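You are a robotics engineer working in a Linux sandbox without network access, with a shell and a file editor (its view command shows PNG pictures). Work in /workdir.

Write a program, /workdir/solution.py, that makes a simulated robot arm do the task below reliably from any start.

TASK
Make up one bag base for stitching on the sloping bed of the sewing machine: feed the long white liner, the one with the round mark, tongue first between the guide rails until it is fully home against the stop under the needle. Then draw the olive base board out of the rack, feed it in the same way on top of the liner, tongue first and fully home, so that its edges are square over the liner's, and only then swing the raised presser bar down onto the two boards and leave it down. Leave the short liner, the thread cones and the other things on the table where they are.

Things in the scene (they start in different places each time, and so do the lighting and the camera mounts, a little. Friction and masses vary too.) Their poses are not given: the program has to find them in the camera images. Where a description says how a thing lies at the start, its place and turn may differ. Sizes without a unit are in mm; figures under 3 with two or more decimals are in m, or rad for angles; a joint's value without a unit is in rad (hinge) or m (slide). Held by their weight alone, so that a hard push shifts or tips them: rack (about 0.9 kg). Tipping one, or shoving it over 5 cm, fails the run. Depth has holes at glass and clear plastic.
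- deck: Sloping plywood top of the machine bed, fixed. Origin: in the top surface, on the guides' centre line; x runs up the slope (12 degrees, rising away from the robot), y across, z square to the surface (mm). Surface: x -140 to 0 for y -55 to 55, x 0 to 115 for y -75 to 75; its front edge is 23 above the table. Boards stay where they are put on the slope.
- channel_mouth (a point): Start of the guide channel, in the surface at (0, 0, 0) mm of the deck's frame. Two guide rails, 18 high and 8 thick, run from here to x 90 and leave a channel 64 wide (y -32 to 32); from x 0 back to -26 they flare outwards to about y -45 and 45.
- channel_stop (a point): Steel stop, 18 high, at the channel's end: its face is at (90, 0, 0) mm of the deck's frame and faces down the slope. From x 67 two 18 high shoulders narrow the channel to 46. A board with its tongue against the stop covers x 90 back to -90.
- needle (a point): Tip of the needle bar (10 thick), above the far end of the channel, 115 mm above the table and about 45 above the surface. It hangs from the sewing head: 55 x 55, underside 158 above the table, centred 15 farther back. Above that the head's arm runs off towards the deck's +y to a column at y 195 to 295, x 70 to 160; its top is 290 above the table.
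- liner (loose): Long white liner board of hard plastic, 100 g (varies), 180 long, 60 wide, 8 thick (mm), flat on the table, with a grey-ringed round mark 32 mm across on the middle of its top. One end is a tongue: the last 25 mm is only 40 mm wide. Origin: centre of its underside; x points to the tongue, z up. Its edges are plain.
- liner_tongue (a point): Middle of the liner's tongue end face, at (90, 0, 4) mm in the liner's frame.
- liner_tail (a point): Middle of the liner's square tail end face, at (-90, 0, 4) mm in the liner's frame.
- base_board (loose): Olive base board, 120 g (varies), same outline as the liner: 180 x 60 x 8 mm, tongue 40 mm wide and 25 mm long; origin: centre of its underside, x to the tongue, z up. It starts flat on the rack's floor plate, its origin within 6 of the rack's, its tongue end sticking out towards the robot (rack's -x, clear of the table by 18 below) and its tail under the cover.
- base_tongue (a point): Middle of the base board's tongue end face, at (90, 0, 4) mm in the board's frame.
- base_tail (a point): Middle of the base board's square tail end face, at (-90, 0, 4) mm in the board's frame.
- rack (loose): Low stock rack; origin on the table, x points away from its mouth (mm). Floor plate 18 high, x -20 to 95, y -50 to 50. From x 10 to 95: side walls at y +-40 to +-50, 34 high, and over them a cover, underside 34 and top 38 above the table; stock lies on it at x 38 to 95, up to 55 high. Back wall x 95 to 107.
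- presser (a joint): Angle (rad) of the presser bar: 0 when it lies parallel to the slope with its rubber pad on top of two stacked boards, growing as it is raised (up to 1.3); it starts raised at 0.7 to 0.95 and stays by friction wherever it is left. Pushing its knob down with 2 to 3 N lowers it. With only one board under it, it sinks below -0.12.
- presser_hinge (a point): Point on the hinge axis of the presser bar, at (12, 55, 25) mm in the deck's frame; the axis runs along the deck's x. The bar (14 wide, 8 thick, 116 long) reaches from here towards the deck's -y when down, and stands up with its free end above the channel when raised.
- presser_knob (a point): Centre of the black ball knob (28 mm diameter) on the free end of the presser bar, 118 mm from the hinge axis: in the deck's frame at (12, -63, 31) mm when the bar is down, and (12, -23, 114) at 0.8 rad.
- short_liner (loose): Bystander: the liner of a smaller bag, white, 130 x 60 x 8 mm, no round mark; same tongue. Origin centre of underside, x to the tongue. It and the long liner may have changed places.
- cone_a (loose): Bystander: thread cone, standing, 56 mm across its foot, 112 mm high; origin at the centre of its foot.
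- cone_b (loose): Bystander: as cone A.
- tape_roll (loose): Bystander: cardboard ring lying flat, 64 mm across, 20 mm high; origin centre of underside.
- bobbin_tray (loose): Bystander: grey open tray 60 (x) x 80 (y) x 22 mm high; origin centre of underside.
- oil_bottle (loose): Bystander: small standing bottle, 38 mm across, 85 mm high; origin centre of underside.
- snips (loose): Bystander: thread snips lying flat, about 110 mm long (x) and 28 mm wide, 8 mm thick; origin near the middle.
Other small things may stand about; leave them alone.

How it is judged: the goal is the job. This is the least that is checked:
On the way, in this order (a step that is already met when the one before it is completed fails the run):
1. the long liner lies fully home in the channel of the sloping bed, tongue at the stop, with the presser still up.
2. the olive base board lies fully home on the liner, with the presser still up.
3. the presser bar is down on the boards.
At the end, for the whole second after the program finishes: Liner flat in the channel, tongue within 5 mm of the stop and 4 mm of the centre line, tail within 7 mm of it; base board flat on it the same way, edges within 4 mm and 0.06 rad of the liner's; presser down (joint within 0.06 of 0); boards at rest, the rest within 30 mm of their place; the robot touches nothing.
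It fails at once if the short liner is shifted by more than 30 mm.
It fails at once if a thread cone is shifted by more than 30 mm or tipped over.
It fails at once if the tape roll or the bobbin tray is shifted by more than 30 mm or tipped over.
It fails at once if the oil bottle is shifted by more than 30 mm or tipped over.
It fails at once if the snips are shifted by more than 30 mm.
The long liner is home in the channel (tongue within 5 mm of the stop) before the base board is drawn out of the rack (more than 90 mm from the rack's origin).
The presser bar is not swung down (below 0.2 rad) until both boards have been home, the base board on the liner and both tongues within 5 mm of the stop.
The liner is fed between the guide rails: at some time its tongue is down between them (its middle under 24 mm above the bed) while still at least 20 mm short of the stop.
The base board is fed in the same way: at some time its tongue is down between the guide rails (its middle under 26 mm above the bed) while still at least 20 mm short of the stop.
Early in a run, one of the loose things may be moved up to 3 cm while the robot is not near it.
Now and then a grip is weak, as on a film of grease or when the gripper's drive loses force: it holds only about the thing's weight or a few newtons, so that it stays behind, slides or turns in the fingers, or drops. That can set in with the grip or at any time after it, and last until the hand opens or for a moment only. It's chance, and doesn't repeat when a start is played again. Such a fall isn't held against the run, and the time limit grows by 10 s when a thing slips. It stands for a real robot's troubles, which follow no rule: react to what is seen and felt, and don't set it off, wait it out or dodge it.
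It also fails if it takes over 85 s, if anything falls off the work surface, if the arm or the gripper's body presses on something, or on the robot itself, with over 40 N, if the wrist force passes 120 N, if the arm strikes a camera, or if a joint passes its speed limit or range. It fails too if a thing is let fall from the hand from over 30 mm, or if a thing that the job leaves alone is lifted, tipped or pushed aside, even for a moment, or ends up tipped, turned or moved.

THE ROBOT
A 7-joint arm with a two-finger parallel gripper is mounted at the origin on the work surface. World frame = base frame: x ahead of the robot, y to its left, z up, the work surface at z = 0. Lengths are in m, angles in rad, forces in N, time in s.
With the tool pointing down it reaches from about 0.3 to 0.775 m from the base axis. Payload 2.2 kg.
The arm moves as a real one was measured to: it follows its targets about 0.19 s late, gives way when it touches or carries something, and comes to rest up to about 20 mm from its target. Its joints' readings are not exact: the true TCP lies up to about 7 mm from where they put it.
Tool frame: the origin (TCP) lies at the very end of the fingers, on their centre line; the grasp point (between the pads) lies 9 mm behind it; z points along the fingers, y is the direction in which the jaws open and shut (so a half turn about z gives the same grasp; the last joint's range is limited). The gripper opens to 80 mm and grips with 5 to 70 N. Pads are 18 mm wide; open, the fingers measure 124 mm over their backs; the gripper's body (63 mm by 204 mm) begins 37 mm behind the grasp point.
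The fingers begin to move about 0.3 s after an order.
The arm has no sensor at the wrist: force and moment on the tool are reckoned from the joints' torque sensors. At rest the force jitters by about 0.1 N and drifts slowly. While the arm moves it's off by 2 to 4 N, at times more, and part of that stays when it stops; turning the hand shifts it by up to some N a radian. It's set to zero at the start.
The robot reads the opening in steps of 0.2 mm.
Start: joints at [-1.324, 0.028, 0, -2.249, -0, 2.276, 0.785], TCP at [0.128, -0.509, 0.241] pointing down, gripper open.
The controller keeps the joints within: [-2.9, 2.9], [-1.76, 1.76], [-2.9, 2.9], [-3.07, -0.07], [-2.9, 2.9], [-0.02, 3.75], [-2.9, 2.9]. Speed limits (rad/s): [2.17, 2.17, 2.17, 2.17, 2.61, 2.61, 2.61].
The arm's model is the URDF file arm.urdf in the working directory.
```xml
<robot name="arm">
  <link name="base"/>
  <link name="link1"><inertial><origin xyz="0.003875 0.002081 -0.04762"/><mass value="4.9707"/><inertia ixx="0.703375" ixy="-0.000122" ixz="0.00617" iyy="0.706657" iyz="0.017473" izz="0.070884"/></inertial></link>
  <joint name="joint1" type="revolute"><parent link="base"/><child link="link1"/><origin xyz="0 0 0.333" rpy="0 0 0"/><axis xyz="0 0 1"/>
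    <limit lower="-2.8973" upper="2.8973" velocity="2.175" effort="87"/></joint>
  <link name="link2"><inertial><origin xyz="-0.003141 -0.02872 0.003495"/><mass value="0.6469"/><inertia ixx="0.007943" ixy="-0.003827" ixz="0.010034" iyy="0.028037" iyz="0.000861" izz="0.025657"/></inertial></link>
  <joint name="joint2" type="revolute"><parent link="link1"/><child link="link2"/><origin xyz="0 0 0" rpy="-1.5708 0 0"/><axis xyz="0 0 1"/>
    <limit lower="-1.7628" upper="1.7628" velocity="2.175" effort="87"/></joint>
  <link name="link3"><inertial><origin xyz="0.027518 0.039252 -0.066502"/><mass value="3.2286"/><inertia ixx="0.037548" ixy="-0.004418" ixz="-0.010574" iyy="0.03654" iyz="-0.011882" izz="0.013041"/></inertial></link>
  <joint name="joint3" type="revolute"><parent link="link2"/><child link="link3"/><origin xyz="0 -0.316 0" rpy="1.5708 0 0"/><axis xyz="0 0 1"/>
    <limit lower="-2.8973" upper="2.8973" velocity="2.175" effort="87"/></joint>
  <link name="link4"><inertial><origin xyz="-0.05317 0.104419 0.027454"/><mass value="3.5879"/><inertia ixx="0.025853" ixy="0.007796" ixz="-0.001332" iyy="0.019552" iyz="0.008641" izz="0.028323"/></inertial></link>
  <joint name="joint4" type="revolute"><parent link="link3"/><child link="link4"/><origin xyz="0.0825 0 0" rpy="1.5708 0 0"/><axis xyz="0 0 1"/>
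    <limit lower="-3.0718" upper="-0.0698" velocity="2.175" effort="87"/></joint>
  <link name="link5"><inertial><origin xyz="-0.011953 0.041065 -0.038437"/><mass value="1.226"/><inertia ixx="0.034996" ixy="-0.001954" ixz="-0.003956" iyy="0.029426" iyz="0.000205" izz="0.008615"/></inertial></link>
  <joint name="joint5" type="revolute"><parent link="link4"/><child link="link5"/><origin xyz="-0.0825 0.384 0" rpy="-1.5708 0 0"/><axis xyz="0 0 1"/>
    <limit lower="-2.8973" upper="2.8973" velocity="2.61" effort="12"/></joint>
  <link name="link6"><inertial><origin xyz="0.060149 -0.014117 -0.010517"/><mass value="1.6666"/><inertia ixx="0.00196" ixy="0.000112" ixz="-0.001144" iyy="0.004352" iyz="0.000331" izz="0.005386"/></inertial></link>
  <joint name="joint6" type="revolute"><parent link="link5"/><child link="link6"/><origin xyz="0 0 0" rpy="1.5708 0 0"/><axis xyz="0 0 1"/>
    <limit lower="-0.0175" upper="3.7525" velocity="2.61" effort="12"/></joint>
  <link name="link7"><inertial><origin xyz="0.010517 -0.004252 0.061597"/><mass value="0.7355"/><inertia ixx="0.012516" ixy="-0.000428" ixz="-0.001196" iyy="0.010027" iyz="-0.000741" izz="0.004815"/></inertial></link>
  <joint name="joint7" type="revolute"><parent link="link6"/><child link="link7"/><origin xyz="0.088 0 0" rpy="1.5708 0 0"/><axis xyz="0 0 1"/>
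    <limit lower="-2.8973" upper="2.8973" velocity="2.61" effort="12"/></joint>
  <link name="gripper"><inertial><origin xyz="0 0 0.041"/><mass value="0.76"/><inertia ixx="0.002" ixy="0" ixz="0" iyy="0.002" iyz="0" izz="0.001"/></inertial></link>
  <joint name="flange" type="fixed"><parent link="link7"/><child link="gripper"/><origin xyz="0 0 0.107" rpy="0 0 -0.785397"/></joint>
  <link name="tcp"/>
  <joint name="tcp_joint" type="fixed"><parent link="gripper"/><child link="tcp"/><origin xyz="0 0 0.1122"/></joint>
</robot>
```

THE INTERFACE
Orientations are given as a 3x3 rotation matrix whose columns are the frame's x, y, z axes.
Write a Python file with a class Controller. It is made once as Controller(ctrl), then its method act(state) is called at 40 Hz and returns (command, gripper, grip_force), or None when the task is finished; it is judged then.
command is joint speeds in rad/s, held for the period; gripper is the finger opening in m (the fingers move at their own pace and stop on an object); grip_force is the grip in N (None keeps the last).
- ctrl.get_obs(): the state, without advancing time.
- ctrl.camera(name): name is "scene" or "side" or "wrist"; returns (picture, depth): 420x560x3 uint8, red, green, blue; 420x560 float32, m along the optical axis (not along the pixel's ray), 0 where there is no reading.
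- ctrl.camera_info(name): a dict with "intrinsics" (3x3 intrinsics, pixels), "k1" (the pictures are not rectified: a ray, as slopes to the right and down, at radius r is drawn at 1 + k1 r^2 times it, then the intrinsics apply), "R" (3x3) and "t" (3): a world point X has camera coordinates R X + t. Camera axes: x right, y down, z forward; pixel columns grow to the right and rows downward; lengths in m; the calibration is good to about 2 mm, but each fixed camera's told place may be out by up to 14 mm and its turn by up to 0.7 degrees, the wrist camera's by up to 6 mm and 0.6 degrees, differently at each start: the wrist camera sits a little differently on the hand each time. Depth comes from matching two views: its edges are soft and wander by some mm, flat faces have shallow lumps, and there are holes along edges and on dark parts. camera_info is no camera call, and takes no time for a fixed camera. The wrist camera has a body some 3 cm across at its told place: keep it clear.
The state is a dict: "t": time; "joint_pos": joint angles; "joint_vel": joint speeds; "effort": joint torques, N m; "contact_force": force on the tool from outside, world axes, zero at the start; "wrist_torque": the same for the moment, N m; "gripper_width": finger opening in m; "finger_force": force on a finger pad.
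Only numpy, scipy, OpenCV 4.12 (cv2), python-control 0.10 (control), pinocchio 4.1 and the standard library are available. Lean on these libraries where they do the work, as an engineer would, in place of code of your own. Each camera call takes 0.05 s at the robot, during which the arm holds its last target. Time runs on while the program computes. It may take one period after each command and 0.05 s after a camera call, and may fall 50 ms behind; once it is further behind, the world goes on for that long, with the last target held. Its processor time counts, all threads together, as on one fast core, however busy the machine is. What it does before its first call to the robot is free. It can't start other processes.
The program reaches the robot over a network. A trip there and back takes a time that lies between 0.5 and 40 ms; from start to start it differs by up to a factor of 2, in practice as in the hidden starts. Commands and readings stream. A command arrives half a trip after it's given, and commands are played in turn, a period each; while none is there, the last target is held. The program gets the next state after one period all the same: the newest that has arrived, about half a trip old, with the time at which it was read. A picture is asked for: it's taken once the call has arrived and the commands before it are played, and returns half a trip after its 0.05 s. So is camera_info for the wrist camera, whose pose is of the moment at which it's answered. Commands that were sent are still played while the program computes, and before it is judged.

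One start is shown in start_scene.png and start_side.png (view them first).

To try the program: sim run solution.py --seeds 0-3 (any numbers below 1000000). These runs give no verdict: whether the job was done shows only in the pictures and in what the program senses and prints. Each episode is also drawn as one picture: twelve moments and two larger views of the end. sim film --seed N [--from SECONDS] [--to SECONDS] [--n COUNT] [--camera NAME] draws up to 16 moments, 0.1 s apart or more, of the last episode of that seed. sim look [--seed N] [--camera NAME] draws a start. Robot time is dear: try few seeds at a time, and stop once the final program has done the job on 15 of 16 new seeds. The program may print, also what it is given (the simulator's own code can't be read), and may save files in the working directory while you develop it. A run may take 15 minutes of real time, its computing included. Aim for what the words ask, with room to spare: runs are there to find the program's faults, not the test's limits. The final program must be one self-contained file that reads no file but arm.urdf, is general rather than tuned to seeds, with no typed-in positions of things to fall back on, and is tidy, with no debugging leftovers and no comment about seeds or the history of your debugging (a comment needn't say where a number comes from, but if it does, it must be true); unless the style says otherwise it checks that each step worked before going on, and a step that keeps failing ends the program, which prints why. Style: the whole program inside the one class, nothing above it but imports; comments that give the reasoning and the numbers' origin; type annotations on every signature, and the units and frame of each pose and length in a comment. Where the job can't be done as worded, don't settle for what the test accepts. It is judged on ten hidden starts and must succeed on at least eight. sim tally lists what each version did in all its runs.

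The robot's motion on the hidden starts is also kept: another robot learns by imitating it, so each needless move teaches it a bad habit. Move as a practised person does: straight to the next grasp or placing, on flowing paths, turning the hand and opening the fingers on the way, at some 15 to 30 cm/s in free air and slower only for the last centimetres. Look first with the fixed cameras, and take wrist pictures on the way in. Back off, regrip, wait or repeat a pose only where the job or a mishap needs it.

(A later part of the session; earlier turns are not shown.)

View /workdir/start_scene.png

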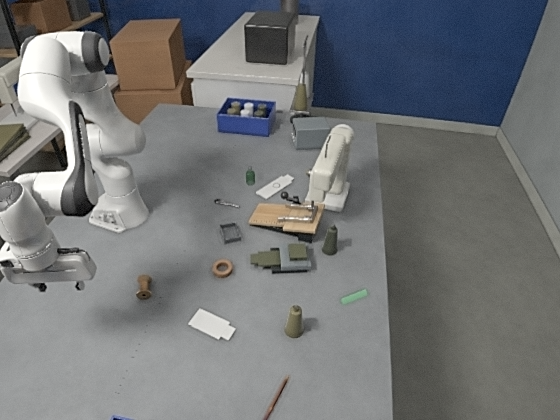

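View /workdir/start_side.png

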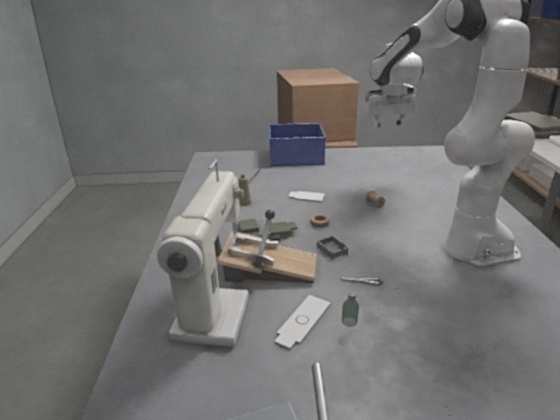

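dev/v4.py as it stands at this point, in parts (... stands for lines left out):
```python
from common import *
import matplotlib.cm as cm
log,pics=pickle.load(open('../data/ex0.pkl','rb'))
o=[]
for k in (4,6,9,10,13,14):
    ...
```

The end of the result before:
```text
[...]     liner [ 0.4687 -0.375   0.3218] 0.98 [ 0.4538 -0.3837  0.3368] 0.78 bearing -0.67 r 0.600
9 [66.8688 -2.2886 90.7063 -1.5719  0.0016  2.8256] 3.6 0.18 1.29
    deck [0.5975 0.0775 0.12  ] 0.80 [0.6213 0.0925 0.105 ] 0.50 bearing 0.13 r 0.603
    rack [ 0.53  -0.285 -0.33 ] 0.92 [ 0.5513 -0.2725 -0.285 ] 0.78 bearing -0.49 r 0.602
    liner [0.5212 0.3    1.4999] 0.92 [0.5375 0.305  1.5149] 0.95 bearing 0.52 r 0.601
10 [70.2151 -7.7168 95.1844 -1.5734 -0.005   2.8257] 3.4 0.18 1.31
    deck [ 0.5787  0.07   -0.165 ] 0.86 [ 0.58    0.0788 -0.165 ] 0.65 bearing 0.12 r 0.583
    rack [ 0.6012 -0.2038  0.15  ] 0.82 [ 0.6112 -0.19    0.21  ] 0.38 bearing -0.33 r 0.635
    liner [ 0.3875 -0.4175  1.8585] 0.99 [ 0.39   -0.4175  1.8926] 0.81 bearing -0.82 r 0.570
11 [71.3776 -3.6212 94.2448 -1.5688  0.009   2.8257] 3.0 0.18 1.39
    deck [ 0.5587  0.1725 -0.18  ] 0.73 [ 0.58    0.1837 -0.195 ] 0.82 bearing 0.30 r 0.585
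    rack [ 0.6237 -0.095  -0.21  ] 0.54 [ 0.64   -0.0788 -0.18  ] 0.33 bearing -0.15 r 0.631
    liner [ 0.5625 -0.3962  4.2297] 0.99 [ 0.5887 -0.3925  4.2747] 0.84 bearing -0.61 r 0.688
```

```bash
cd /workdir; python3 - <<'E'
s=open('solution.py').read()
s=s.replace("        self.found = found\n",'''        # Each camera's told place is out in its own way. Both see the deck, so let them meet halfway.
        (first, _), (second, _) = found["deck"]
        half = (second - first) * [0.5, 0.5, 0.0]
        if np.linalg.norm(half) < 0.025:
            for index, shift in enumerate((half, -half)):
                views[index].pose[:2, 3] += shift[:2]
                for results in found.values():
                    results[index][0][:] += shift
        poses = {}
        for name, results in found.items():
            (x, y, yaw), score = max(results, key=lambda result: result[1])
            if score < 0.35:
                raise self.Failure(f"the fixed cameras do not show the {name}")
            poses[name] = self._pose(x, y, self.table, yaw)
        self.deck, self.rack = poses["deck"] @ slope, poses["rack"]
        # `level` is the height (m, deck frame) of a board's underside once it is in the channel.
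        self.liner = SimpleNamespace(name="liner", pose=poses["liner"], level=0.0, olive=False)
        self.base = SimpleNamespace(name="base board", pose=self.rack @ racked, level=self.THICKNESS,
                                    olive=True)
        self.scene_pose = views[0].pose
        self.presser = self._presser_angle(views)
        if self.presser is None or self.presser < 0.5:
            raise self.Failure("the presser bar is not seen raised")
        self.heights = np.zeros(self.MAP_SHAPE, np.float32)
        self._update_map(views)

    def _presser_angle(self, views: list[SimpleNamespace]) -> float | None:
        """The presser's joint angle (rad), from what is seen of the bar's outer end and its knob."""
        points = np.vstack([self._cloud(view)[self._smooth(view.depth, 0.04, 3)] for view in views])
        x, y, z = (self._apply(np.linalg.inv(self.deck), points) - self.HINGE).T
        angles = np.arctan2(z, -y)[(np.abs(x) < 0.016) & (np.abs(np.hypot(y, z) - 0.115) < 0.020) & (z > 0)]
        angles = angles[angles < 1.45]
        return float(np.median(angles) - self.KNOB_LEAD) if len(angles) >= 8 else None

    def _fit(self, view: SimpleNamespace, pose: np.ndarray, shape: SimpleNamespace) -> np.ndarray | None:
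        """Pose (world) of a plate within some 10 mm of `pose`, from wrist depth; None if not seen.

        Its face gives height and tilt, the drop at its rim the rest. What the picture does not
        show, such as the place along a board whose ends are hidden, stays as it was.
        """
        up = self._pose(z=shape.top)
        pose, face, rim = pose @ up, shape.face - up[:3, 3], shape.rim - up[:3, 3]
        for band, span in ((0.006, 0.014), (0.002, 0.006)):
            relief = self._relief(view, pose, face)
            on = np.abs(relief) < band
            for narrow in (0.003, 0.0015):
                if on.sum() < 20:
                    return None
                centre = face[on].mean(axis=0)
                rows = np.c_[face[:, :2] - centre[:2], np.ones(len(face))]
                plane = self._damped_solve(rows[on], relief[on], [0.004, 0.004, 0.0])
                on = np.abs(rows @ plane - relief) < narrow
            pose = (pose @ self._pose(*centre[:2], plane[2], pitch=-plane[0], roll=plane[1])
                    @ self._pose(*-centre))

            seen, offsets = self._rim_offsets(view, pose, rim, shape.normals, span)
            points, normals = rim[seen], shape.normals[seen]
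            if len(points) < 8:
                return None
            centre = points.mean(axis=0)
            rows = np.c_[normals[:, :2], np.cross(points - centre, normals)[:, 2]]
            good = np.ones(len(rows), bool)
            for narrow in (0.004, 0.002, 0.001):
                move = self._damped_solve(rows[good], offsets[good], [0.05, 0.05, 0.004])
                good = np.abs(rows @ move - offsets) < narrow
                if good.sum() < 6:
                    return None
            pose = pose @ self._pose(*centre[:2] + move[:2], yaw=move[2]) @ self._pose(*-centre)
        return pose @ np.linalg.inv(up)

    @staticmethod
    def _damped_solve(rows: np.ndarray, values: np.ndarray, damping: list[float]) -> np.ndarray:
        """Least squares that leaves an unknown near zero if its column's rms is below its damping."""
        return np.linalg.solve(rows.T @ rows + len(rows) * np.diag(np.square(damping)), rows.T @ values)

    def _rim_offsets(self, view: SimpleNamespace, pose: np.ndarray, rim: np.ndarray, normals: np.ndarray,
                     span: float) -> tuple[np.ndarray, np.ndarray]:
        """Which rim points (m, in `pose`) show a drop within `span` m, and how far outwards (m)."""
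        steps = np.arange(-span, span, 0.0005)
        relief = self._relief(view, pose, rim[:, None] + steps[:, None] * normals[:, None])
        on, off = np.abs(relief) < 0.002, relief < -0.004
        # An edge: on the face for 2 mm, then off it within 3 mm, which allows for a line of holes.
        edge = on[:, :-10] & on[:, 4:-6] & ~on[:, 5:-5] & off[:, 10:]
        steps = steps[4:-6] + 0.00025
        offsets = steps[np.argmin(np.where(edge, np.abs(steps), np.inf), axis=1)]
        # Where the camera sees the side face, the 2 mm drop is drawn a little outside the rim.
        to_camera = (np.linalg.inv(pose) @ view.pose)[:3, 3] - rim
        offsets -= 0.002 * np.maximum((to_camera * normals).sum(axis=1) / to_camera[:, 2], 0.0)
        seen = edge.any(axis=1)
        return seen, offsets[seen]

    def _watch_deck(self, view: SimpleNamespace) -> None:
        fitted = self._fit(view, self.deck, self.deck_shape)
        if fitted is not None:
            self.deck = fitted

    def _match_board(self, view: SimpleNamespace, guess: np.ndarray, reach: float,
                     turn: float) -> tuple[np.ndarray | None, float]:
        """A board's pose (world) and score, in the plane of `guess`, within `reach` m and `turn` rad."""
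        shifts = np.arange(-reach, reach + 0.001, 0.010)
        places = self._grid(shifts, shifts, np.arange(-turn, turn + 0.01, 0.12))
        stencil = self._stencil(self.board_shape, 0.005, 2)
        (x, y, yaw), score = self._search(
            lambda at: self._match_relief(view, guess, stencil, 0.004, at), places, 0.010, 0.12)
        return self._fit(view, guess @ self._pose(x, y, yaw=yaw), self.board_shape), score

    def _find_fallen(self, view: SimpleNamespace, board: SimpleNamespace) -> np.ndarray | None:
        """Pose (world) of a board anywhere in a wrist picture, flat or leaning on something."""
        cloud, colour = self._cloud(view, 2), np.log(view.colour[::2, ::2].astype(np.float32) + 1)
        height = cloud[..., 2] - self.table
        bare = np.abs(height) < 0.003
        if bare.sum() < 100:
            return None
        red, green, blue = np.moveaxis(colour - np.median(colour[bare], axis=0), 2, 0)  # grey is 0
        tinted = green - blue > 0.1
        right_colour = tinted & (red - green < 0.08) if board.olive else ~tinted & (green > 0.0)
        raised = (height > 0.004) & (cloud[..., 2] < view.hand[2, 3] - 0.02)
        mask = right_colour & raised & self._smooth(height, 0.005, 3)
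        count, labels, stats, _ = cv2.connectedComponentsWithStats(mask.astype(np.uint8), connectivity=4)
        best, best_score = None, 0.4
        for label in 1 + np.argsort(-stats[1:count, cv2.CC_STAT_AREA])[:4]:
            points = cloud[labels == label]
            if len(points) < 300:
                break
            centre = points.mean(axis=0)
            a, b, c = self._plane(points - centre, (0.05, 0.008, 0.003, 0.002))
            guess = (self._pose(*centre + [0.0, 0.0, c], pitch=-np.arctan(a),
                                roll=np.arctan(b / np.hypot(1, a))) @ self._pose(z=-self.THICKNESS))
            pose, score = self._match_board(view, guess, 0.050, np.pi)
            if pose is not None and score > best_score:
                best, best_score = pose, score
        return best

    # ------------------------------------------------------------------ obstacles

    def _cells(self, points: np.ndarray) -> tuple[np.ndarray, ...]:
        """Map indices under points (m, world)."""
        return tuple(np.clip(((points[..., axis] - self.MAP_CORNER[axis]) / self.CELL).astype(np.int32),
                             0, self.MAP_SHAPE[axis] - 1) for axis in (0, 1))

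    def _update_map(self, views: list[SimpleNamespace]) -> None:
        """Adds what fixed cameras see, except the robot, to the map of heights (m above the table)."""
        points = np.vstack([self._cloud(view)[self._smooth(view.depth, 0.025, 3)] for view in views])
        points = points[(points[:, 2] > self.table + 0.007) & (points[:, 2] < 0.32)
                        & (np.linalg.norm(points[:, :2], axis=1) > 0.2)]
        local = self._apply(np.linalg.inv(self.hand), points)
        points = points[(np.linalg.norm(local[:, :2], axis=1) > 0.15) | (local[:, 2] < -0.005)]
        # The presser is too thin for depth to show all of it, so it is drawn in.
        bar = self.HINGE + np.linspace(0, 1, 30)[:, None] * (self._knob(self.presser) - self.HINGE)
        bar = (bar[:, None] + self._grid([-0.010, 0.0, 0.010], [-0.010, 0.0, 0.010], [0.014])).reshape(-1, 3)
        points = np.vstack([points, self._apply(self.deck, bar)])
        np.maximum.at(self.heights, self._cells(points), points[:, 2] - self.table)
        self._grow_map()

    def _grow_map(self) -> None:
        """Three zones round the obstacles, as (world z in m that is inside it, cost of a point in it)."""
        self.zones = []
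        for sideways, above, cost in ((0.010, 0.0, 10.0), (0.020, 0.010, 1.0), (0.035, 0.020, 0.15)):
            disc = cv2.getStructuringElement(cv2.MORPH_ELLIPSE, (2 * round(sideways / self.CELL) + 1,) * 2)
            self.zones.append((cv2.dilate(self.heights, disc) + np.float32(self.table + above), cost))

    def _clear_map(self, pose: np.ndarray) -> None:
        """Takes a board that lay at `pose` (world) off the map, if it lay on the table."""
        cells = self._cells(self._apply(pose, self._grid(np.arange(-0.1, 0.1, 0.003),
                                                         np.arange(-0.04, 0.04, 0.003), [0.0])))
        self.heights[cells] *= self.heights[cells] > 0.014
        self._grow_map()

    def _crowding(self, coords: np.ndarray, points: np.ndarray) -> np.ndarray:
        """Cost of points (m, hand frame) being near obstacles, for hand coordinates (..., 6)."""
        flat = coords.reshape(-1, 6)
        turns = Rotation.from_euler("ZYX", flat[:, 3:]).as_matrix().astype(np.float32)
        world = points.astype(np.float32) @ turns.transpose(0, 2, 1) + flat[:, None, :3].astype(np.float32)
        cells = np.ravel_multi_index(self._cells(world), self.MAP_SHAPE)
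        cost = sum(weight * np.clip((top.take(cells) - world[..., 2]) / 0.010, 0, 1).sum(axis=1)
                   for top, weight in self.zones)
        reach = np.linalg.norm(flat[:, :2], axis=1)
        return (cost + 1000 * np.abs(reach - np.clip(reach, 0.31, 0.77))).reshape(coords.shape[:-1])

    def _loaded_points(self, grip: np.ndarray) -> np.ndarray:
        """Points (m, hand frame) on the hand and under a board held at `grip` (board frame)."""
        underside = self._grid(np.linspace(-0.090, 0.090, 8), [-0.030, 0.0, 0.030], [0.0])
        return np.vstack([self.hand_points, self._apply(np.linalg.inv(grip), underside)])

    def _travel(self, goal: Callable[[], np.ndarray], points: np.ndarray) -> Steps:
        """Crosses free air to a goal, on the shortest arc that keeps `points` (m, hand frame) clear.

        The arcs differ in how high they rise, how far they bow towards the robot, and whether the
        hand turns early or late.
        """
        start, end = self.lead.copy(), self._hand_coords(goal())
        share = np.linspace(0, 1, 21)
        inwards = -(start + end)[:2] / np.linalg.norm((start + end)[:2])
        options = self._grid([0.0, 0.025, 0.05, 0.08, 0.12, 0.17], [0.0, 0.05, 0.11], [0.0, -0.7, 0.7])
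        rise, bow, early = options.T[:, :, None]
        hump = share * (1 - share)
        paths = np.tile(start + share[:, None] * (end - start), (len(options), 1, 1))
        paths[..., :2] += (4 * bow * hump)[..., None] * inwards
        paths[..., 2] += rise * (4 * hump) ** 0.7
        paths[..., 3] += early * hump * (end - start)[3]
        lengths = np.linalg.norm(np.diff(paths, axis=1) * [1, 1, 1, 0.05, 0, 0], axis=2).sum(axis=1)
        path = paths[np.argmin(lengths + 0.05 * self._crowding(paths[:, 1:-1], points).sum(axis=1))]
        legs = [(lambda pose=self._pose(*coords): pose, self.FAST) for coords in path[1:-1]]
        yield from self._go(*legs, (goal, self.FAST))

    # ------------------------------------------------------------------ handling a board

    def _grip_pose(self, spot: float) -> np.ndarray:
        """Hand pose (board frame) gripping the long edges at x = `spot` m.

        The camera is on the tail's side, since on the other it would strike the raised presser.
        """
        return self._pose(spot, 0.0, self.TIP_GAP, yaw=np.pi)

    def _choose_grip(self, board: SimpleNamespace) -> np.ndarray:
        """The hand pose (board frame) that gets the board farthest home and keeps clear of things."""
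        spots = np.arange(-0.078, 0.031, 0.002)
        if self._in_channel(board):
            along = self._on_deck(board)[0]
            spots = spots[(along + spots < self.HAND_LIMIT - 0.002) | (spots == spots[0])]
        elif self._under_cover(board) > 0:
            # The cover starts at x = 10 mm; half a pad, the board's play and a margin make it -14.
            in_rack = self._apply(np.linalg.inv(self.rack) @ board.pose, self._grid(spots, [0.0], [0.0]))
            spots = spots[(in_rack[:, 0] < -0.0135) | (spots == spots[-1])]
        # One stroke takes the board home only from a grip behind HAND_LIMIT; short of that, the
        # nearer its middle, the less it pries at the pads.
        one_stroke = self.HAND_LIMIT - 0.001
        cost = np.where(spots < one_stroke, 20 * (one_stroke - spots), 6 + 20 * np.abs(spots))
        coords = np.array([self._coords(board.pose @ self._grip_pose(spot)) for spot in spots])
        return self._grip_pose(spots[np.argmin(cost + self._crowding(coords, self.hand_points))])

    def _on_deck(self, board: SimpleNamespace) -> np.ndarray:
        """The board's coordinates in the deck frame: all zero but z when it is home."""
        return self._coords(np.linalg.inv(self.deck) @ board.pose)

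    def _in_channel(self, board: SimpleNamespace) -> bool:
        """Whether the board lies on the deck with its tongue entered, so that it needs only feeding."""
        x, y, z, yaw, pitch, roll = self._on_deck(board)
        return bool(-0.105 < x < 0.010 and abs(y + self.HALF_LENGTH * yaw) < 0.010 and abs(yaw) < 0.15
                    and abs(z - board.level) < 0.005 and abs(pitch) < 0.12 and abs(roll) < 0.06)

    def _under_cover(self, board: SimpleNamespace) -> float:
        """How far (m) the board must be drawn before it can be lifted clear of the rack's cover."""
        x, y, z = self._apply(np.linalg.inv(self.rack) @ board.pose, np.array([-self.HALF_LENGTH, 0, 0]))
        return x + 0.018 if -0.018 < x < 0.12 and abs(y) < 0.04 and 0.012 < z < 0.032 else 0.0

    def _gripping(self) -> bool:
        return abs(self.state["gripper_width"] - self.WIDTH) < 0.005

    def _refit(self, view: SimpleNamespace, board: SimpleNamespace) -> None:
        """Corrects the pose of a board that lies near where it is thought to."""
        pose = self._fit(view, board.pose, self.board_shape)
        if pose is None:
            raise self.Mishap(f"the {board.name} is not where it should be")
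        board.pose = pose

    def _reach(self, board: SimpleNamespace) -> Steps:
        """Brings the open hand over a board and down to just above it, looking on the way."""
        def above(height: float) -> Callable[[], np.ndarray]:
            return lambda: self._pose(z=height) @ board.pose @ self.grip

        self.opening = self.OPEN
        self.grip = self._choose_grip(board)
        yield from self._travel(above(0.115), self.hand_points)
        yield from self._go((above(0.045), self.MEDIUM))
        # The hand is now some 100 mm up. The board may have been moved by 30 mm since it was seen.
        pose, score = self._match_board(self._picture("wrist"), board.pose, 0.040, 0.24)
        if pose is None or score < 0.15:
            raise self.Mishap(f"the {board.name} is not where it was seen")
        if self._under_cover(board) > 0.1:  # the rack is wherever the board in it is
            self.rack = pose @ np.linalg.inv(board.pose) @ self.rack
        board.pose = pose
        self.grip = self._choose_grip(board)
        yield from self._go((above(0.035), self.MEDIUM), (above(0.022), self.MEDIUM))

    def _take(self, board: SimpleNamespace) -> Steps:
        """From close by, sets the fingers on the board's edges and grips."""
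        def goal() -> np.ndarray:
            return board.pose @ self.grip

        yield from self._go((lambda: goal() @ self._pose(z=0.005), self.SLOW))
        self._refit(self._picture("wrist"), board)
        yield from self._go((goal, self.SLOW))
        # The fingers take 0.3 s to start, and in that time the hand arrives.
        yield from self._wait(lambda: self._gap() < 0.004, 1.5)
        self.opening = 0.0
        yield from self._wait(lambda: self.state["gripper_width"] < self.WIDTH + 0.003
                              and self.state["finger_force"] > self.SQUEEZE / 2, 0.9)
        if not self._gripping():
            raise self.Mishap(f"the fingers missed the {board.name}")
        self.held = board

    def _watch_load(self, view: SimpleNamespace) -> None:
        """Checks how the board sits in the hand: one that turns in the fingers is not felt."""
        self._watch_deck(view)
        pose = self._fit(view, view.hand @ np.linalg.inv(self.grip), self.board_shape)
        if pose is not None:
            x, _, z, _, pitch, _ = self._coords(np.linalg.inv(pose) @ view.hand)
            if abs(pitch) < 0.08:  # the jaws themselves centre and square it
                self.grip = self._pose(x, 0.0, z, yaw=np.pi, pitch=pitch)
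                return
        raise self.Mishap(f"the {self.held.name} turned in the fingers")

    def _lift(self, board: SimpleNamespace) -> Steps:
        """Draws the gripped board out from under cover or presser, if need be, and lifts it."""
        start, grip = board.pose, self.grip

        def moved(draw: float, rise: float, nose_up: float) -> Callable[[], np.ndarray]:
            tail = self._pose(draw - self.HALF_LENGTH, 0.0, rise, pitch=-nose_up)
            return lambda: start @ tail @ self._pose(self.HALF_LENGTH) @ grip

        draw = self._under_cover(board)
        x, y, _ = self._apply(np.linalg.inv(self.deck) @ start, np.array([self.HALF_LENGTH, 0.0, 0.0]))
        if draw > 0:
            # There are 8 mm of play under the cover. Using half of them to raise the tongue takes it
            # over the tape roll (20 mm) and the tray (22 mm); the floor plate is only 18 mm high.
            yield from self._go((moved(0.0, 0.002, 0.03), self.SLOW / 2),
                                (moved(draw / 2, 0.002, 0.05), self.MEDIUM),
                                (moved(draw, 0.003, 0.07), self.MEDIUM))
        elif -0.030 < x < 0.120 and abs(y) < 0.075:
            yield from self._go((moved(0.0, 0.003, 0.0), self.SLOW), (moved(-0.030 - x, 0.005, 0.0), self.SLOW))
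        lifted = self._pose(z=0.040) @ self._pose(*self.lead)
        yield from self._go((lambda: lifted, self.MEDIUM))

    def _fed(self, board: SimpleNamespace, tongue: float, rise: float = 0.0,
             dip: float = 0.0) -> Callable[[], np.ndarray]:
        """Hand goal with the held board's tongue at deck x = `tongue` m, `rise` m above its feeding
        height and `dip` rad nose down."""
        return lambda: (self.deck @ self._pose(tongue, 0.0, board.level + self.HOVER + rise, pitch=dip)
                        @ self._pose(-self.HALF_LENGTH) @ self.grip)

    def _stroke_end(self) -> float:
        """Deck x (m) of the held board's tongue when the hand can take it no farther."""
        return self.HAND_LIMIT + self.HALF_LENGTH - self.grip[0, 3]

    def _carry(self, board: SimpleNamespace) -> Steps:
        """Carries the gripped board to the deck and enters its tongue between the flared rails."""
        self.watch = self._watch_load
        self.last_picture = self.state["t"]
        yield from self._lift(board)
        self._clear_map(board.pose)
        # It comes in nose down, which keeps the tail and the hand above things before the deck.
        yield from self._travel(self._fed(board, -0.055, 0.035, 0.17), self._loaded_points(self.grip))
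        yield from self._go((self._fed(board, -0.025, 0.008, 0.14), self.MEDIUM))
        # From here on a board that droops just comes to rest on the deck.
        self.watch = self._watch_deck
        entered = min(0.025, self._stroke_end() - 0.012)
        yield from self._go((self._fed(board, entered, 0.001, 0.03), self.SLOW))

    def _feed(self, board: SimpleNamespace) -> Steps:
        """Slides the gripped board up the channel: to the stop, or as far as the hand may go."""
        self.watch = self._watch_deck
        end = self._stroke_end()
        if end < self.HALF_LENGTH - 0.002:
            goal = self._fed(board, end, -self.HOVER)
            yield from self._go((goal, self.SLOW))
            self.watch = None
            yield from self._wait(lambda: self._gap() < 0.006, 1.0)
        else:
            # The arm gives way, so aiming 3 mm past the stop seats the tongue with a few newtons.
            yield from self._go((self._fed(board, self.HALF_LENGTH - 0.020), 1.5 * self.SLOW),
                                (self._fed(board, self.HALF_LENGTH + 0.003, -self.HOVER / 2), self.SLOW))
            self.watch = None
            yield from self._wait(lambda: self._gap() < 0.006, 1.0)
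        yield from self._release()
        # The board is within the fit's range of where the hand had it, unless it slid in the fingers.
        view = self._picture("wrist")
        self._watch_deck(view)
        board.pose = self.deck @ self._pose(min(end, self.HALF_LENGTH) - self.HALF_LENGTH, 0.0, board.level)
        self._refit(view, board)

    def _release(self) -> Steps:
        self.held = None
        self.opening = self.OPEN
        yield from self._wait(lambda: self.state["gripper_width"] > self.WIDTH + 0.008, 1.5)

    def _set_down(self) -> Steps:
        """Lays a board that has turned in the fingers flat on the nearest free part of the table.

        Its longer end hangs down, so that end is put down first and the hand swings down about it.
        """
        grip = self._grip_pose(self.grip[0, 3])
        low_end = -np.copysign(self.HALF_LENGTH, grip[0, 3])  # board x
        arm = grip[0, 3] - low_end

        def hand_at(place: np.ndarray, angle: float) -> np.ndarray:
            return place @ self._pose(low_end + arm * np.cos(angle), 0.0,
                                      self.TIP_GAP + 0.001 + abs(arm) * np.sin(angle), yaw=np.pi)

        steepest = 1.3
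        angle = min(np.arcsin(np.clip((self.lead[2] - self.table) / abs(arm), 0.0, 1.0)), steepest)
        below = (self._pose(*self.lead[:2], self.table, self.lead[3] + np.pi)
                 @ self._pose(-low_end - arm * np.cos(angle)))
        shifts = self._grid(*[np.arange(-0.24, 0.241, 0.015)] * 2, [0.0])
        coords = self._coords(hand_at(below, 0.0)) + np.c_[shifts, 0 * shifts]
        cost = self._crowding(coords, self._loaded_points(grip)) + 100 * np.linalg.norm(shifts, axis=1)
        shift = shifts[np.argmin(cost)]
        place = self._pose(*shift) @ below
        if np.linalg.norm(shift) > 0.020:
            angle = steepest
            raised = self._pose(*self.lead[:2], self.table + abs(arm) + 0.030, self.lead[3])
            hanging = self._grid([-0.020, 0.020], [-0.030, 0.0, 0.030], [-abs(arm)])
            yield from self._go((lambda: raised, self.MEDIUM))
            yield from self._travel(lambda: self._pose(z=0.030) @ hand_at(place, steepest),
                                    np.vstack([self.hand_points, hanging]))
        yield from self._go(*((lambda at=at: hand_at(place, at), self.MEDIUM if at > 0.15 else self.SLOW)
                              for at in np.linspace(angle, 0.0, 12)))
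        yield from self._wait(lambda: self._gap() < 0.004, 1.5)
        self.held.pose = place

    def _recover(self, board: SimpleNamespace) -> Steps:
        """After a mishap: frees the hand, looks from above and finds the board again."""
        self.watch = None
        self._halt()
        x, y, z = self._apply(np.linalg.inv(self.deck), self.hand[:3, 3])
        over_deck = -0.150 < x < 0.0 and abs(y) < 0.050 and z < 0.030
        if self.held:
            board.pose = self.hand @ np.linalg.inv(self.grip)
            if self._gripping() and not over_deck and not self._under_cover(board):
                yield from self._set_down()
        yield from self._release()
        for height in (0.17, 0.27):
            start = self._pose(*self.lead)
            if self.lead[2] < 0.10:
                yield from self._go((lambda: start @ self._pose(z=0.040), self.MEDIUM))
            # The camera's picture is centred about on the fingertips. Stay short of the machine.
            over = self._pose(*board.pose[:2, 3], height + 0.02, self.lead[3])
            x, y, _ = self._apply(np.linalg.inv(self.deck), board.pose[:3, 3])
            over[:2, 3] -= self.deck[:2, 0] * max(x + 0.080, 0.0) * (-0.15 < y < 0.40)
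            yield from self._travel(lambda: over, self.hand_points)
            yield from self._wait(lambda: self._gap() < 0.010, 1.5)
            view = self._picture("wrist")
            self._watch_deck(view)
            pose = self._find_fallen(view, board)
            if pose is not None:
                board.pose = pose
                return
        raise self.Failure(f"the {board.name} cannot be found")

    def _is_home(self, board: SimpleNamespace) -> bool:
        """Whether the board is at the stop, centred and square over the liner, with room to spare."""
        ends = np.array([[-self.HALF_LENGTH, 0.0, 0.0], [self.HALF_LENGTH, 0.0, 0.0]])
        tail, tongue = self._apply(np.linalg.inv(self.deck) @ board.pose, ends)
        board.sideways = np.array([tail[1], tongue[1]])  # m, deck y
        return bool(self._in_channel(board) and tongue[0] > self.HALF_LENGTH - 0.003
                    and np.all(np.abs(board.sideways) < [0.0045, 0.0035])
                    and np.all(np.abs(board.sideways - self.liner.sideways) < 0.003))

    def _deliver(self, board: SimpleNamespace) -> Steps:
        """Gets a board fully home from wherever it lies, and leaves the open hand round it."""
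        beside = False  # whether the open fingers are already on either side of it in the channel
        trouble = None
        for _ in range(self.TRIES):
            try:
                if trouble:
                    yield from self._recover(board)
                    trouble, beside = None, False
                    if self._is_home(board):
                        return
                if beside:
                    self.grip = self._choose_grip(board)
                    yield from self._go((lambda: board.pose @ self.grip @ self._pose(-0.012, 0.0, 0.008),
                                         self.MEDIUM))
                else:
                    yield from self._reach(board)
                yield from self._take(board)
                if not self._in_channel(board):
                    yield from self._carry(board)
                yield from self._feed(board)
                if self._is_home(board):
                    return
                beside = self._in_channel(board)
                if not beside:
                    raise self.Mishap(f"the {board.name} does not lie in the channel")
            except self.Mishap as mishap:
                print(f"At {self.state['t']:.1f} s {mishap}.")
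                trouble = mishap
        raise self.Failure(f"the {board.name} is not home after {self.TRIES} tries")

    # ------------------------------------------------------------------ the job

    def _by_deck(self, x: float, y: float, z: float) -> Callable[[], np.ndarray]:
        """Hand goal square to the deck at a point (m, deck frame), the camera away from the machine."""
        return lambda: self.deck @ self._pose(x, y, z, yaw=np.pi)

    def _lower_presser(self) -> Steps:
        """Pushes the knob round its arc with the shut fingertips until the bar bears on the boards."""
        def on_knob(angle: float, gap: float = 0.0) -> np.ndarray:
            return self._knob(angle) + [0.0, 0.0, self.KNOB_RADIUS + gap]

        for _ in range(2):
            _, y, z = on_knob(self.presser + 0.05)
            low = self._apply(np.linalg.inv(self.deck), self.lead[:3])
            if low[2] < 0.040:  # rise clear of the boards before the fingers shut
                yield from self._go((self._by_deck(low[0], low[1], 0.040), self.MEDIUM))
            self.opening = 0.0
            yield from self._go((self._by_deck(-0.045, y, z + 0.005), self.FAST),
                                (self._by_deck(-0.015, y, z + 0.020), self.FAST),
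                                (self._by_deck(*on_knob(self.presser + 0.05, 0.010)), self.MEDIUM))
            yield from self._go(*((self._by_deck(*on_knob(angle)), 0.7 * self.MEDIUM if angle > 0.1 else self.SLOW)
                                  for angle in np.linspace(self.presser, 0.0, 12)),
                                (self._by_deck(*on_knob(0.0, -0.006)), self.SLOW))
            yield from self._wait(lambda: False, 0.5)
            # Had the fingertips missed the knob, nothing would have stopped them at its height.
            height = self._apply(np.linalg.inv(self.deck), self.hand[:3, 3])[2] - on_knob(0.0)[2]
            yield from self._go((self._by_deck(*on_knob(0.0, 0.045)), self.MEDIUM))
            yield from self._wait(lambda: self._gap() < 0.005, 1.0)
            view = self._picture("scene")
            view.pose = self.scene_pose
            seen = self._presser_angle([view])
            if abs(height) < 0.004 and (seen is None or seen < 0.25):
                return
            self.presser = max(seen or self.presser, 0.1)
        raise self.Failure("the presser bar does not stay down on the boards")

    def _job(self) -> Steps:
        self.lenses = {name: self.ctrl.camera_info(name) for name in ("scene", "side", "wrist")}
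        self.mount = np.linalg.inv(self.hand) @ self._camera_pose(self.lenses["wrist"])
        self._calibrate_wrist(self._picture("wrist"))
        self._survey([self._picture("scene"), self._picture("side")])
        self._read(self.ctrl.get_obs())
        self._start_tracking()
        try:
            yield from self._deliver(self.liner)
            # Back out from the presser before the hand turns, and see whether anything has been moved.
            yield from self._go((self._by_deck(-0.070, 0.0, 0.030), self.MEDIUM),
                                (self._by_deck(-0.115, 0.0, 0.070), self.FAST))
            yield from self._deliver(self.base)
            yield from self._lower_presser()
        except self.Mishap as mishap:
            raise self.Failure(str(mishap)) from mishap
''')
s=s.replace('''        pose = np.eye(4)
        pose[:3, :3], pose[:3, 3] = info["R"].T, -info["R"].T @ info["t"]
        if name not''','''        if name not''').replace("rays=self.rays[name], pose=pose,\n                               intrinsics","rays=self.rays[name],\n                               pose=self._camera_pose(info), intrinsics")
s=s.replace('''    def _view(self, name''','''    @staticmethod
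    def _camera_pose(info: dict) -> np.ndarray:
        """A camera's pose (world) as told."""
        return pin.SE3(info["R"], info["t"]).inverse().homogeneous

    def _view(self, name''')
s=s.replace('''        self.cover_shape =''','''        # The middle of the deck is where the boards hide it.
        self.deck_shape.face = self.deck_shape.face[np.abs(self.deck_shape.face[:, 1]) > 0.034]
        self.cover_shape =''')
s=s.replace('''        if np.linalg.norm(self.state["contact_force"] - self.calm''','''        if self.held and not self._gripping():
            raise self.Mishap(f"the {self.held.name} slid out of the fingers")
        if np.linalg.norm(self.state["contact_force"] - self.calm''')
s=s.replace("import itertools\n","")
open('solution.py','w').write(s)
E
cd dev; cat > t2.py <<'E'
from common import *
import sys,os,time; os.chdir('/workdir'); sys.path.insert(0,'/workdir')
from solution import Controller as C
import matplotlib.cm as cm
def setup(k):
    d=load(k);c=C(None);c._read(d['s'])
    v={n:c._view(n,*d[n]) for n in ('scene','side','wrist')};v['wrist'].hand=c.hand
    c._calibrate_wrist(v['wrist']);c._survey([v['scene'],v['side']]);return c,d
if __name__=='__main__':
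  ims=[]
  for k in range(12):
    c,d=setup(k)
    im=(cm.turbo(np.clip(c.heights/0.2,0,1))[...,:3]*255).astype(np.uint8);im=cv2.resize(im,None,fx=3,fy=3,interpolation=0)
    o=[]
    for b in (c.liner,c.base):
        g=c._choose_grip(b);H=b.pose@g;o+=[g[0,3],float(c._crowding(c._coords(H)[None],c.hand_points)[0])]
        for p in c._apply(H,c._loaded_points(g)):
            ij=(p[:2]-c.MAP_CORNER)/c.CELL*3;cv2.circle(im,(int(ij[1]),int(ij[0])),1,(255,255,255),-1)
    X,Y=np.meshgrid(*[c.MAP_CORNER[a]+(np.arange(c.MAP_SHAPE[a])+.5)*c.CELL for a in (0,1)],indexing='ij')
    m=(c.heights>0.06)&(X<0.43)&(Y>0.15);cap=np.array([X[m].mean(),Y[m].mean(),0.03])
    print(k,'presser %.2f'%c.presser,np.round(o,3),'bottle in deck',c._apply(np.linalg.inv(c.deck),cap)[:2],m.sum())
    ims.append(im[::-1,::-1][:460,100:800])
  cv2.imwrite('m0.png',np.vstack([np.hstack(ims[i:i+3]) for i in range(0,12,3)])[...,::-1])
  c,d=setup(0);c.lenses={n:d[n][2] for n in ('wrist',)}
  log,pics=pickle.load(open('data/ex0.pkl','rb'))
  S=[s for s,q in log]+[p[k] for p in pics for k in (4,5)];S.sort(key=lambda s:s['t']);hist=[(s['t'],s['joint_pos']) for s in S]
  print(c._coords(c.deck),c._coords(c.liner.pose),c._coords(c.base.pose))
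  for i,p in enumerate(pics):
    v=c._view('wrist',*p[:3]);v.hand=c._forward(c._joints_at(hist,p[4]['t']-0.05));v.pose=v.hand@c.mount
    t0=time.process_time();f=c._fit(v,c.deck,c.deck_shape);t1=time.process_time()
    if f is not None: print(i,'deck ',c._coords(f),round(t1-t0,4))
    for b in (c.liner,c.base):
        t0=time.process_time();f,s=c._match_board(v,b.pose,0.04,0.24);t1=time.process_time()
        if f is not None: print(i,b.name[:5],c._coords(f),round(s,2),round(t1-t0,4))
        t0=time.process_time();f=c._find_fallen(v,b);t1=time.process_time()
        if f is not None: print(i,'  fallen',b.name[:5],c._coords(f),round(t1-t0,4))
E
OMP_NUM_THREADS=1 python3 t2.py
```

View /workdir/m0.png

```text
0 presser 0.79 [-0.058  4.34   0.03   3.635] bottle in deck [-0.4461  0.5446] 275
1 presser 0.92 [-0.078  4.45   0.03   3.441] bottle in deck [-0.2627  0.4367] 277
2 presser 0.89 [-0.058  4.749  0.028  6.514] bottle in deck [-0.4458  0.4146] 288
3 presser 0.95 [-0.058  4.3    0.03   3.6  ] bottle in deck [-0.3236  0.4212] 254
4 presser 0.95 [-0.066  4.56   0.03   3.806] bottle in deck [-0.4608  0.3157] 279
5 presser 0.92 [-0.062  4.751  0.028  3.51 ] bottle in deck [-0.4118  0.5904] 262
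6 presser 0.96 [-0.058  4.548  0.03   3.605] bottle in deck [-0.3984  0.5743] 255
7 presser 0.94 [-0.078  4.305  0.03   4.637] bottle in deck [-0.3711  0.4678] 221
8 presser 0.89 [-0.058  4.601  0.03   3.808] bottle in deck [-0.2368  0.4641] 291
9 presser 0.89 [-0.062  4.887  0.03   4.486] bottle in deck [-0.2936  0.5931] 228
10 presser 0.90 [-0.058  4.15   0.028  5.895] bottle in deck [-0.4051  0.5247] 177
11 presser 0.78 [-0.06   8.2    0.024  5.127] bottle in deck [-0.4108  0.359 ] 301
[ 0.5756 -0.0019  0.0552 -0.21   -0.2094  0.    ] [ 0.5731  0.2506  0.0031 -1.5449  0.      0.    ] [ 0.5794 -0.2644  0.0211  3.1116 -0.      0.    ]
1   fallen liner [ 0.4537 -0.3716  0.0055 -0.2342 -0.0079 -0.0163] 0.1807
1 base  [ 0.578  -0.2732  0.022   3.0739  0.0036  0.0204] 0.51 0.0155
1   fallen base  [ 0.5781 -0.2732  0.022   3.0752  0.0038  0.0205] 0.1765
2   fallen liner [ 0.4538 -0.3711  0.0052 -0.2428 -0.0067 -0.016 ] 0.1745
2 base  [ 0.5777 -0.2728  0.0217  3.0721  0.0029  0.0197] 0.51 0.0156
2   fallen base  [ 0.5776 -0.2729  0.0217  3.0711  0.0029  0.0196] 0.1778
3   fallen liner [ 0.4542 -0.3709  0.0052 -0.2278 -0.0069 -0.0162] 0.1792
3 base  [ 0.5776 -0.2716  0.0217  3.0779  0.0029  0.0199] 0.53 0.0161
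3   fallen base  [ 0.5776 -0.2717  0.0218  3.0777  0.0034  0.0197] 0.1924
4   fallen liner [ 0.4545 -0.37    0.0052 -0.2291 -0.0063 -0.0154] 0.1934
4 base  [ 0.5781 -0.2707  0.0218  3.077   0.0055  0.0171] 0.51 0.0184
4   fallen base  [ 0.5782 -0.2708  0.0218  3.0776  0.006   0.0163] 0.2013
5 deck  [ 0.5757 -0.0051  0.0546 -0.2014 -0.2213 -0.0151] 0.0055
5 base  [ 0.5775 -0.2719  0.0248  3.0735  0.0165  0.0139] 0.42 0.0175
5   fallen base  [ 0.5775 -0.2721  0.0248  3.0696  0.0155  0.0132] 0.1908
6 deck  [ 0.5753 -0.0032  0.0571 -0.2007 -0.2247 -0.0045] 0.0058
6 liner [ 0.5813  0.2389  0.0031 -1.5474 -0.0067  0.0184] 0.45 0.018
6   fallen liner [ 0.5815  0.2392  0.0031  1.6022  0.0066 -0.0176] 0.1916
7 deck  [ 0.5749 -0.0024  0.0568 -0.2004 -0.2245 -0.0026] 0.0045
7 liner [ 0.5812  0.2396  0.0032 -1.5495 -0.0052  0.0199] 0.46 0.0126
7   fallen liner [ 0.5812  0.2396  0.0032 -1.5493 -0.0051  0.0202] 0.1465
8 deck  [ 0.574  -0.0007  0.0567 -0.2    -0.2247  0.0022] 0.0038
8 liner [ 0.5802  0.2413  0.0039 -1.5532 -0.0021  0.0186] 0.39 0.0117
9 deck  [ 0.5732  0.0002  0.0566 -0.2033 -0.2249  0.0044] 0.0036
9 liner [ 0.5789  0.2427  0.0045 -1.5441  0.      0.0188] 0.32 0.0117
10 deck  [ 0.5725  0.0006  0.0562 -0.2042 -0.2249  0.0031] 0.0067
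10 liner [ 0.5785  0.2429  0.0051 -1.5504  0.0094  0.0024] 0.2 0.0193
11 deck  [ 0.5725  0.0012  0.0563 -0.1987 -0.227   0.0055] 0.0051
11 liner [ 0.5779  0.2428  0.0056 -1.5459  0.0161  0.0055] 0.2 0.0119
12 deck  [ 0.5725  0.0014  0.0562 -0.1968 -0.2257  0.0047] 0.0035
12 liner [ 0.5773  0.243   0.0061 -1.538   0.0215  0.0039] 0.2 0.0111
13 deck  [ 0.5746 -0.0032  0.0577 -0.2098 -0.228  -0.002 ] 0.0047
13 liner [ 0.5818  0.2399  0.004  -1.5545 -0.0058  0.0158] 0.76 0.017
13   fallen liner [ 0.5818  0.2398  0.004  -1.5535 -0.0057  0.0161] 0.1563
14 liner [ 0.58    0.2406  0.005  -1.5525 -0.008   0.0168] 0.94 0.0134
14   fallen liner [ 0.58    0.2406  0.005  -1.5527 -0.008   0.0171] 0.1472
```

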